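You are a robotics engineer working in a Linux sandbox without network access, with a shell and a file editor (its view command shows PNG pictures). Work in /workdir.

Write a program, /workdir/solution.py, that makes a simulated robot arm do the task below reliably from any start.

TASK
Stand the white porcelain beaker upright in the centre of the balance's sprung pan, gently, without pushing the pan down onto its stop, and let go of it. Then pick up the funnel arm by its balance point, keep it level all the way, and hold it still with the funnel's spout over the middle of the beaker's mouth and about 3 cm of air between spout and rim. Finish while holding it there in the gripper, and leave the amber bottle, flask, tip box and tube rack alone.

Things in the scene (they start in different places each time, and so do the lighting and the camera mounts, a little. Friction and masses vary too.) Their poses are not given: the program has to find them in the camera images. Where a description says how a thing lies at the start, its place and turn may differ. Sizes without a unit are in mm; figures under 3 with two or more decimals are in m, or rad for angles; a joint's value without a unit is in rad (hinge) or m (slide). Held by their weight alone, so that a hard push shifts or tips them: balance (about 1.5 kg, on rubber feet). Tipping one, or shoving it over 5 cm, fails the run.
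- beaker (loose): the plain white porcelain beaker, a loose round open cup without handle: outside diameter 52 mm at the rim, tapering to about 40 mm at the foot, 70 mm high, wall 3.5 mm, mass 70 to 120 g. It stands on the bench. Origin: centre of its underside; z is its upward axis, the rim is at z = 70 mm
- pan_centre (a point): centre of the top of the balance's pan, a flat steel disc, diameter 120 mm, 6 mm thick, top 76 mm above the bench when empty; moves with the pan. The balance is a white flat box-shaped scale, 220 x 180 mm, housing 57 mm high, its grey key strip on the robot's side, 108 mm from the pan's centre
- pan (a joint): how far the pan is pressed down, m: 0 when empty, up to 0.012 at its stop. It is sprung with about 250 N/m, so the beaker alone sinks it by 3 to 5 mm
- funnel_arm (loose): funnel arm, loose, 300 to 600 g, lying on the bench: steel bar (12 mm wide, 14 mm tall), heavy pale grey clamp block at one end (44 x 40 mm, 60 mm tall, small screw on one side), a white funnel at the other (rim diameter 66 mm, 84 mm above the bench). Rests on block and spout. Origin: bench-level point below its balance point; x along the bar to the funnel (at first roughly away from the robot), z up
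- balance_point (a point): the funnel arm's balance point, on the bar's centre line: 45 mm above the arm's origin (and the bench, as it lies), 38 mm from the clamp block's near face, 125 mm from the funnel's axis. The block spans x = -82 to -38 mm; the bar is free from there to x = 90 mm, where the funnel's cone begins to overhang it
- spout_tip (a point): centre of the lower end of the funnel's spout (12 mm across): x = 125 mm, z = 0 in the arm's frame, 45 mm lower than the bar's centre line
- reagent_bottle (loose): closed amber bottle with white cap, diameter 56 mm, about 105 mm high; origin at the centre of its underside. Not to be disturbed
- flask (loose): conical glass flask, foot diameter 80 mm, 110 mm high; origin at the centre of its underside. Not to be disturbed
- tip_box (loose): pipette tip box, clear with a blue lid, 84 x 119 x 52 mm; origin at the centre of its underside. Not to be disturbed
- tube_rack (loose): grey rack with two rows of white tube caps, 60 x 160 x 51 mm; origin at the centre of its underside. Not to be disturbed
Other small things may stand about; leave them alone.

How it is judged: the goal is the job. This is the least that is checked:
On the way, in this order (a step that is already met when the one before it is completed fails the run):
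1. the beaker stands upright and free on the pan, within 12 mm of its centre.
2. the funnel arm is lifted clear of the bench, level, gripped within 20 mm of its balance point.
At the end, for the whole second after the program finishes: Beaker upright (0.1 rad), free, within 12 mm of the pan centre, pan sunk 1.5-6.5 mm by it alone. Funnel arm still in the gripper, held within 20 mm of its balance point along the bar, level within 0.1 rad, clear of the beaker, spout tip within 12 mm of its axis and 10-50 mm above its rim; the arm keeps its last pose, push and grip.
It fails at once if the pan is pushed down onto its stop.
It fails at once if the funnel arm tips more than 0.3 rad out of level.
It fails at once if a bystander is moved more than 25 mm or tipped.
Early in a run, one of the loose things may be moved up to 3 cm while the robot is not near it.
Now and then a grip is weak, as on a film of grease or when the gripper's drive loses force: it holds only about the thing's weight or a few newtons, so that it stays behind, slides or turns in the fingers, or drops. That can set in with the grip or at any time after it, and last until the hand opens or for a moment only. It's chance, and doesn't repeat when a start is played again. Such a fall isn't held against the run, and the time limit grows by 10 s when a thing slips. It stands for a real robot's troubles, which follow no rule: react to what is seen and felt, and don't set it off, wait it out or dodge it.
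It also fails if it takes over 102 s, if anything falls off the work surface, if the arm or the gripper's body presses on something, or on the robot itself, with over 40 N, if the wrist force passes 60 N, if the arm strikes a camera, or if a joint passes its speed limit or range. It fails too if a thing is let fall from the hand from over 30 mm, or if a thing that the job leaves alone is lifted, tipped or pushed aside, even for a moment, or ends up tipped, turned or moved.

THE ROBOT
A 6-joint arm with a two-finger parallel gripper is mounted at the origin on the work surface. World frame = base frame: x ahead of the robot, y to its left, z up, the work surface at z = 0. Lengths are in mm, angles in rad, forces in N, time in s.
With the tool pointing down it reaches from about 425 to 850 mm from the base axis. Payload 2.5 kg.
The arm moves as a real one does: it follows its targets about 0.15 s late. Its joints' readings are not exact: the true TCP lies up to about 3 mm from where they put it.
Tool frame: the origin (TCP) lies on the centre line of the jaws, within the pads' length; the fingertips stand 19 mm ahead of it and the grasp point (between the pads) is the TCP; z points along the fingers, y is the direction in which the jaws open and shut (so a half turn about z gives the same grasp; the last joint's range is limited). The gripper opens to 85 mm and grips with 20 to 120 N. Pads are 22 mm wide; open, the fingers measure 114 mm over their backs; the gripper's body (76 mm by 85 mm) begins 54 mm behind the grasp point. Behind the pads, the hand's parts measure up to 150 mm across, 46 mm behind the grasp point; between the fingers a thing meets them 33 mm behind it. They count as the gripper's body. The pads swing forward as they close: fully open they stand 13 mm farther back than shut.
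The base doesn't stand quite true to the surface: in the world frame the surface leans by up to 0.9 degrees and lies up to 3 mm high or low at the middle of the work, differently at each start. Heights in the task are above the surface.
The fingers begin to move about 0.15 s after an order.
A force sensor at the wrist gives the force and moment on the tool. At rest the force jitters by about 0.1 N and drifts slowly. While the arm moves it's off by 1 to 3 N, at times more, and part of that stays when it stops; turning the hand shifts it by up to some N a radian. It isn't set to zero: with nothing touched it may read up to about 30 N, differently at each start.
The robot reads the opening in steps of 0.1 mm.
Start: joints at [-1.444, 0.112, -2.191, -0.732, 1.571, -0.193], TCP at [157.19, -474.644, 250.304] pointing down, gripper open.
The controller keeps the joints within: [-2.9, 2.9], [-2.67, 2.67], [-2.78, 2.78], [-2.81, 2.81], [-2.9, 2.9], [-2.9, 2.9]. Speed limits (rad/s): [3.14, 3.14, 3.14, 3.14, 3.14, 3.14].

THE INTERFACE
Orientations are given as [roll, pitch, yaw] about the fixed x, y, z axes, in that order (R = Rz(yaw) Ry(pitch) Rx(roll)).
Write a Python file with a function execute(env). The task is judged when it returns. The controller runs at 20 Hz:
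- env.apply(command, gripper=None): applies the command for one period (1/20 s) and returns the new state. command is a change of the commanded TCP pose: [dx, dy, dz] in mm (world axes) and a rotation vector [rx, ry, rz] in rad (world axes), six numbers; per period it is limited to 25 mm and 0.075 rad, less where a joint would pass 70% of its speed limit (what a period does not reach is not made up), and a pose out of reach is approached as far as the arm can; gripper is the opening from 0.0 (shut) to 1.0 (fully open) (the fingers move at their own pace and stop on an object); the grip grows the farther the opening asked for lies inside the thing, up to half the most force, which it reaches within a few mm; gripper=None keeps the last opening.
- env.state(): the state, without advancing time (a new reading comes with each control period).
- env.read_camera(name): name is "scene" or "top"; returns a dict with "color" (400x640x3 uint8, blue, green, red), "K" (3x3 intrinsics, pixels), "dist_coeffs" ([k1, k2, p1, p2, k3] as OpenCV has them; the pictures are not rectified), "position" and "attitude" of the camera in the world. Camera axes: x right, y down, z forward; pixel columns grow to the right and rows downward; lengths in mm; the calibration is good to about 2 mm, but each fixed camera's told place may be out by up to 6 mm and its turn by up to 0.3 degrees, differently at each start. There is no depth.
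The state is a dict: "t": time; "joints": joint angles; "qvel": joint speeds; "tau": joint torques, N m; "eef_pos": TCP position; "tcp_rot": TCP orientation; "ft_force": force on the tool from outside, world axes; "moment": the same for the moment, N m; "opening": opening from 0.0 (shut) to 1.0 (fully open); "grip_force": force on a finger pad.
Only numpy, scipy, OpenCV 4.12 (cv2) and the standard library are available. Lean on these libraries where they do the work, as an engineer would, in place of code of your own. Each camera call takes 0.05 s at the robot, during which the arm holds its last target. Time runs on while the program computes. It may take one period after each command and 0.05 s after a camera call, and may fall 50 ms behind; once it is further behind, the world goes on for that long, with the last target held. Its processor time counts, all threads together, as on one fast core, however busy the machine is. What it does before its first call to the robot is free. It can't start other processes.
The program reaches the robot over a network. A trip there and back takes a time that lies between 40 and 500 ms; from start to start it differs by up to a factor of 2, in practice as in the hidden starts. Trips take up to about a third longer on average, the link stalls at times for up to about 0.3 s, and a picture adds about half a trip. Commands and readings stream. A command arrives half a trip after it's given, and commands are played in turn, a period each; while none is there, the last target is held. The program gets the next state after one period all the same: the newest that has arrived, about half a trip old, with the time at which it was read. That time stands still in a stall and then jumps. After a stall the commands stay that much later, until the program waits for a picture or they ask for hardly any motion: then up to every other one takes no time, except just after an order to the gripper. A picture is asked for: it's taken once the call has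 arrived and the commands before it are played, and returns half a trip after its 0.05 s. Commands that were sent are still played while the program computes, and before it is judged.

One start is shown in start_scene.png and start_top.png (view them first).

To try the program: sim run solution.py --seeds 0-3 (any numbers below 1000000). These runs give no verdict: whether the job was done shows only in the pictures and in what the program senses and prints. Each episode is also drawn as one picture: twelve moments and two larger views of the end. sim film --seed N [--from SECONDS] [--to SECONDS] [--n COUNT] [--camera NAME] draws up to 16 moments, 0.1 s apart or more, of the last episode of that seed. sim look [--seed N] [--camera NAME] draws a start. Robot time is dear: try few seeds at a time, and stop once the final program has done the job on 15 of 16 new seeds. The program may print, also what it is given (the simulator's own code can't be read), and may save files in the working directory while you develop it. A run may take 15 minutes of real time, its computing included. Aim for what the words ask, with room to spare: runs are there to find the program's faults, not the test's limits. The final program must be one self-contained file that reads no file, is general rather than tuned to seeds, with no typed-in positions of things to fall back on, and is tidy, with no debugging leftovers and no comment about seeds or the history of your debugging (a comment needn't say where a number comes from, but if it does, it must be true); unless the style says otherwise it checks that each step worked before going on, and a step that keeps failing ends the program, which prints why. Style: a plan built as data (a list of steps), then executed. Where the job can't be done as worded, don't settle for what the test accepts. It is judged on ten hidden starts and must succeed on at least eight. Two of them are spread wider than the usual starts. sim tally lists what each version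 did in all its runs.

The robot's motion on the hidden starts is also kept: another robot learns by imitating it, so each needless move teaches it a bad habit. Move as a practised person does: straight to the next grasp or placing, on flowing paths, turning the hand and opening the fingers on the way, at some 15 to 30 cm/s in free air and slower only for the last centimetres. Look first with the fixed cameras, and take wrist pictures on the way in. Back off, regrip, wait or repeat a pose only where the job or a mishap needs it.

View /workdir/start_scene.png

View /workdir/start_top.png

```bash
cd /workdir; ls -la; sim --help; sim run --help; sim look --help; sim film --help; nproc; python3 -V
```

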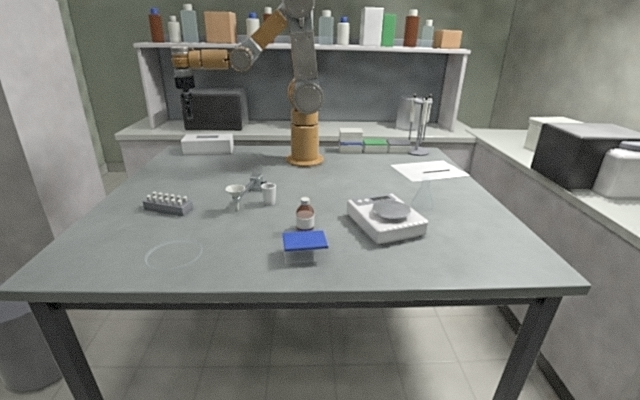

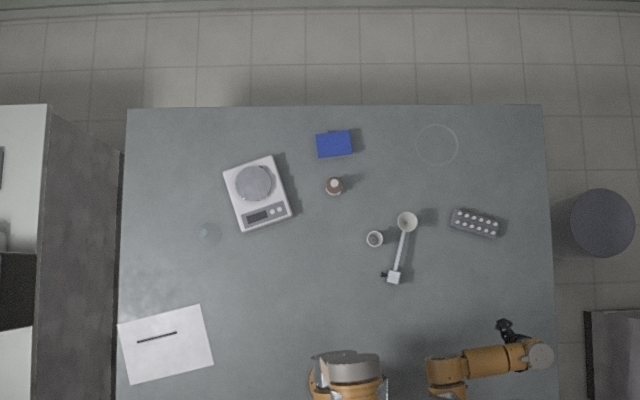

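```text
total 672
drwxr-xr-x  3 agent agent   4096 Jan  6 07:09 .
drwxr-xr-x 23 root  root    4096 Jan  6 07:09 ..
drwxr-xr-x  2 agent agent   4096 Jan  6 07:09 pics
-rw-r--r--  1 agent agent 361785 Jan  1  1970 start_scene.png
-rw-r--r--  1 agent agent 309438 Jan  1  1970 start_top.png
usage: sim [-h] {run,look,film,tally} ...

positional arguments:
  {run,look,film,tally}

options:
  -h, --help            show this help message and exit
usage: sim run [-h] [--seeds SEEDS] [--film] program

positional arguments:
  program

options:
  -h, --help     show this help message and exit
  --seeds SEEDS
  --film
usage: sim look [-h] [--seed SEED] [--camera CAMERA]

options:
  -h, --help       show this help message and exit
  --seed SEED
  --camera CAMERA
usage: sim film [-h] [--seed SEED] [--from START] [--to STOP] [--n N]
                [--camera CAMERA]

options:
  -h, --help       show this help message and exit
  --seed SEED
  --from START
  --to STOP
  --n N
  --camera CAMERA
4
Python 3.13.15
```

```bash
cd /workdir; mkdir -p dev data; cat > dev/grab.py <<'E'
import numpy as np, pickle, time, os
def execute(env):
    s=env.state(); print(s)
    out={'state':s,'top':[],'scene':[]}
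    for i in range(3):
        for n in('top','scene'):
            c=env.read_camera(n); out[n].append(c); print(n,env.state()['t'])
    for n in('top','scene'): print({k:v for k,v in out[n][0].items() if k!='color'})
    k=0
    while os.path.exists(f'/workdir/data/g{k}.pkl'): k+=1
    print('saved',k, os.getcwd())
    pickle.dump(out,open(f'/workdir/data/g{k}.pkl','wb'))
E
time sim run dev/grab.py --seeds 0; ls data pics; sim look --seed 1; sim tally
```

```text
seed 0: ran (2.84 s)
  peaks (forces smoothed over 0.04 s; joint_speed as a share of its limit): {'wrist_N': 0.3, 'joint_speed': 0.0}
  printed:
    {'t': 0.0, 'joints': array([-1.44349432,  0.1164228 , -2.19822462, -0.72718605,  1.57080516,
           -0.19252973]), 'qvel': array([ 0.00074093, -0.00467099,  0.00551367, -0.00583337, -0.0008932 ,
           -0.00018347]), 'tau': array([-1.96713316e-01, -2.54314772e+01,  1.99306235e+01, -5.75544832e+00,
           -6.01997661e-03,  3.60215078e-03]), 'eef_pos': array([ 156.6445567 , -470.35156325,  243.64266509]), 'tcp_rot': array([-3.13839497,  0.01635541, -1.25093851]), 'ft_force': array([  3.12714895,   6.04606565, -10.12943603]), 'moment': array([ 0.19673831, -0.01163347,  0.05430782]), 'grip_force': 0.0, 'opening': 1.000046838407494}
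    top 0.1917
    scene 0.45
    top 0.7083
    scene 0.9667
    top 1.2167
    scene 1.475
    {'K': array([[508.44504609,   0.        , 316.36170826],
           [  0.        , 508.44504609, 191.75697278],
           [  0.        ,   0.        ,   1.        ]]), 'dist_coeffs': array([-0.09711703,  0.        ,  0.        ,  0.        ,  0.        ]), 'position': array([ 359.88870074,   29.93760509, 1710.23096186]), 'attitude': array([-2.98830988,  0.00766864, -1.57811542])}
    {'K': array([[345.29275311,   0.        , 322.28484758],
           [  0.        , 345.29275311, 200.29655698],
           [  0.        ,   0.        ,   1.        ]]), 'dist_coeffs': array([-0.04591354,  0.        ,  0.        ,  0.        ,  0.        ]), 'position': array([1604.57682649,    2.2518817 ,  576.65410747]), 'attitude': array([-2.03611282, -0.01482698,  1.52490349])}
    saved 0 /workdir
1 run
data:
g0.pkl

pics:
picture: /workdir/pics/look_1.png
version 1, dev/grab.py: 1 runs, on seeds 0; peak wrist force 0 N, highest fall 0 mm, largest shift of a thing to be left alone 0 mm
The program as it stands hasn't run.

real	0m4.715s
user	0m0.026s
sys	0m0.009s
```

```bash
cd /workdir; sed -i 's/range(3)/range(2)/; s/; print(s)//; s/; print(n,env.state().*$//' dev/grab.py; sim run dev/grab.py --seeds 1-11 | grep -E "seed|position|attitude|saved"; cat > dev/mont.py <<'E'
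import pickle,cv2,numpy as np
T=[];S=[]
for k in range(12):
    d=pickle.load(open(f'data/g{k}.pkl','rb'))
    T.append(cv2.resize(d['top'][0]['color'][90:370,110:560],None,fx=1.4,fy=1.4,interpolation=cv2.INTER_CUBIC))
    S.append(cv2.resize(d['scene'][0]['color'][120:310,90:540],None,fx=1.4,fy=1.4,interpolation=cv2.INTER_CUBIC))
for n,L in(('T',T),('S',S)):
    cv2.imwrite(f'pics/m{n}.png',np.vstack([np.hstack(L[i:i+3]) for i in range(0,12,3)]))
E
python3 dev/mont.py
```

View /workdir/pics/mT.png

View /workdir/pics/mS.png

```text
seed 1: ran (2.33 s)
           [  0.        ,   0.        ,   1.        ]]), 'dist_coeffs': array([-0.09711703,  0.        ,  0.        ,  0.        ,  0.        ]), 'position': array([ 363.43644618,   56.21159508, 1731.6838479 ]), 'attitude': array([-2.99468719,  0.00421333, -1.59080189])}
           [  0.        ,   0.        ,   1.        ]]), 'dist_coeffs': array([-0.04591354,  0.        ,  0.        ,  0.        ,  0.        ]), 'position': array([1613.79047771,  -13.90992373,  523.69433124]), 'attitude': array([-1.99869619, -0.00708948,  1.49658217])}
    saved 1 /workdir
seed 2: ran (2.28 s)
           [  0.        ,   0.        ,   1.        ]]), 'dist_coeffs': array([-0.09711703,  0.        ,  0.        ,  0.        ,  0.        ]), 'position': array([ 348.79187998,   53.70333301, 1732.82771297]), 'attitude': array([-2.98147346, -0.0091227 , -1.55635749])}
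           [  0.        ,   0.        ,   1.        ]]), 'dist_coeffs': array([-0.04591354,  0.        ,  0.        ,  0.        ,  0.        ]), 'position': array([1622.24649572,    7.3854896 ,  562.05624058]), 'attitude': array([-2.03214002,  0.01056576,  1.53245715])}
    saved 2 /workdir
seed 3: ran (2.7 s)
           [  0.        ,   0.        ,   1.        ]]), 'dist_coeffs': array([-0.09711703,  0.        ,  0.        ,  0.        ,  0.        ]), 'position': array([ 340.60622369,   47.46595494, 1728.78482027]), 'attitude': array([-2.99106563,  0.00685341, -1.54749829])}
           [  0.        ,   0.        ,   1.        ]]), 'dist_coeffs': array([-0.04591354,  0.        ,  0.        ,  0.        ,  0.        ]), 'position': array([1614.5052279 ,   -4.66444672,  574.18824573]), 'attitude': array([-2.04733798e+00,  1.93271864e-03,  1.52330390e+00])}
    saved 4 /workdir
seed 4: ran (2.48 s)
           [  0.        ,   0.        ,   1.        ]]), 'dist_coeffs': array([-0.09711703,  0.        ,  0.        ,  0.        ,  0.        ]), 'position': array([ 358.28272326,   46.27611201, 1737.31974388]), 'attitude': array([-2.98968424,  0.00620841, -1.55896948])}
           [  0.        ,   0.        ,   1.        ]]), 'dist_coeffs': array([-0.04591354,  0.        ,  0.        ,  0.        ,  0.        ]), 'position': array([1625.45391021,   24.34889993,  555.41786192]), 'attitude': array([-2.00112358,  0.01206357,  1.52030313])}
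    saved 3 /workdir
seed 5: ran (2.25 s)
           [  0.        ,   0.        ,   1.        ]]), 'dist_coeffs': array([-0.09711703,  0.        ,  0.        ,  0.        ,  0.        ]), 'position': array([ 352.36877773,   44.46891429, 1718.9819374 ]), 'attitude': array([-2.99120009e+00,  2.00902459e-03, -1.58689085e+00])}
           [  0.        ,   0.        ,   1.        ]]), 'dist_coeffs': array([-0.04591354,  0.        ,  0.        ,  0.        ,  0.        ]), 'position': array([1610.90737401,  -12.34637026,  558.57259195]), 'attitude': array([-2.02040881, -0.03215873,  1.52744305])}
    saved 5 /workdir
seed 6: ran (2.14 s)
           [  0.        ,   0.        ,   1.        ]]), 'dist_coeffs': array([-0.09711703,  0.        ,  0.        ,  0.        ,  0.        ]), 'position': array([ 397.49108127,   36.13527124, 1726.82932492]), 'attitude': array([-3.00944066e+00, -1.31130192e-03, -1.55811799e+00])}
           [  0.        ,   0.        ,   1.        ]]), 'dist_coeffs': array([-0.04591354,  0.        ,  0.        ,  0.        ,  0.        ]), 'position': array([ 1.61211158e+03, -2.00183546e-01,  5.58727612e+02]), 'attitude': array([-2.0203135 , -0.00465244,  1.5102727 ])}
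    saved 6 /workdir
seed 7: ran (2.36 s)
           [  0.        ,   0.        ,   1.        ]]), 'dist_coeffs': array([-0.09711703,  0.        ,  0.        ,  0.        ,  0.        ]), 'position': array([ 326.70396618,   24.50654861, 1711.9804573 ]), 'attitude': array([-2.9704169 ,  0.01873862, -1.54113955])}
           [  0.        ,   0.        ,   1.        ]]), 'dist_coeffs': array([-0.04591354,  0.        ,  0.        ,  0.        ,  0.        ]), 'position': array([1594.86997229,  -16.68979416,  543.17228935]), 'attitude': array([-2.01873887,  0.01192061,  1.50589481])}
    saved 7 /workdir
seed 8: ran (2.18 s)
           [  0.        ,   0.        ,   1.        ]]), 'dist_coeffs': array([-0.09711703,  0.        ,  0.        ,  0.        ,  0.        ]), 'position': array([ 382.89663121,   65.40553219, 1725.46905854]), 'attitude': array([-3.00502791, -0.02186762, -1.54787927])}
           [  0.        ,   0.        ,   1.        ]]), 'dist_coeffs': array([-0.04591354,  0.        ,  0.        ,  0.        ,  0.        ]), 'position': array([1640.49845598,    6.94979305,  529.6796547 ]), 'attitude': array([-1.979728  ,  0.0174632 ,  1.52876324])}
    saved 8 /workdir
seed 9: ran (2.56 s)
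           [  0.        ,   0.        ,   1.        ]]), 'dist_coeffs': array([-0.09711703,  0.        ,  0.        ,  0.        ,  0.        ]), 'position': array([ 369.79512988,   63.38429329, 1735.0457933 ]), 'attitude': array([-2.9913477 , -0.0050507 , -1.59768198])}
           [  0.        ,   0.        ,   1.        ]]), 'dist_coeffs': array([-0.04591354,  0.        ,  0.        ,  0.        ,  0.        ]), 'position': array([1617.42453142,   16.99980081,  536.61424969]), 'attitude': array([-1.99551913e+00, -3.26396441e-04,  1.52362791e+00])}
    saved 9 /workdir
seed 10: ran (2.44 s)
           [  0.        ,   0.        ,   1.        ]]), 'dist_coeffs': array([-0.09711703,  0.        ,  0.        ,  0.        ,  0.        ]), 'position': array([ 396.49604444,   35.16928708, 1742.63305213]), 'attitude': array([-3.02582039e+00, -6.45166239e-04, -1.54657924e+00])}
           [  0.        ,   0.        ,   1.        ]]), 'dist_coeffs': array([-0.04591354,  0.        ,  0.        ,  0.        ,  0.        ]), 'position': array([1613.2328901 ,    8.8182207 ,  549.80148513]), 'attitude': array([-2.031836  , -0.00791853,  1.51900058])}
    saved 10 /workdir
seed 11: ran (2.45 s)
           [  0.        ,   0.        ,   1.        ]]), 'dist_coeffs': array([-0.09711703,  0.        ,  0.        ,  0.        ,  0.        ]), 'position': array([ 338.77263451,   55.19438303, 1735.02206837]), 'attitude': array([-2.98283297,  0.005365  , -1.57669888])}
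           [  0.        ,   0.        ,   1.        ]]), 'dist_coeffs': array([-0.04591354,  0.        ,  0.        ,  0.        ,  0.        ]), 'position': array([1595.88767431,   26.24651166,  562.90544401]), 'attitude': array([-2.03250607,  0.00379879,  1.54168237])}
    saved 11 /workdir
```

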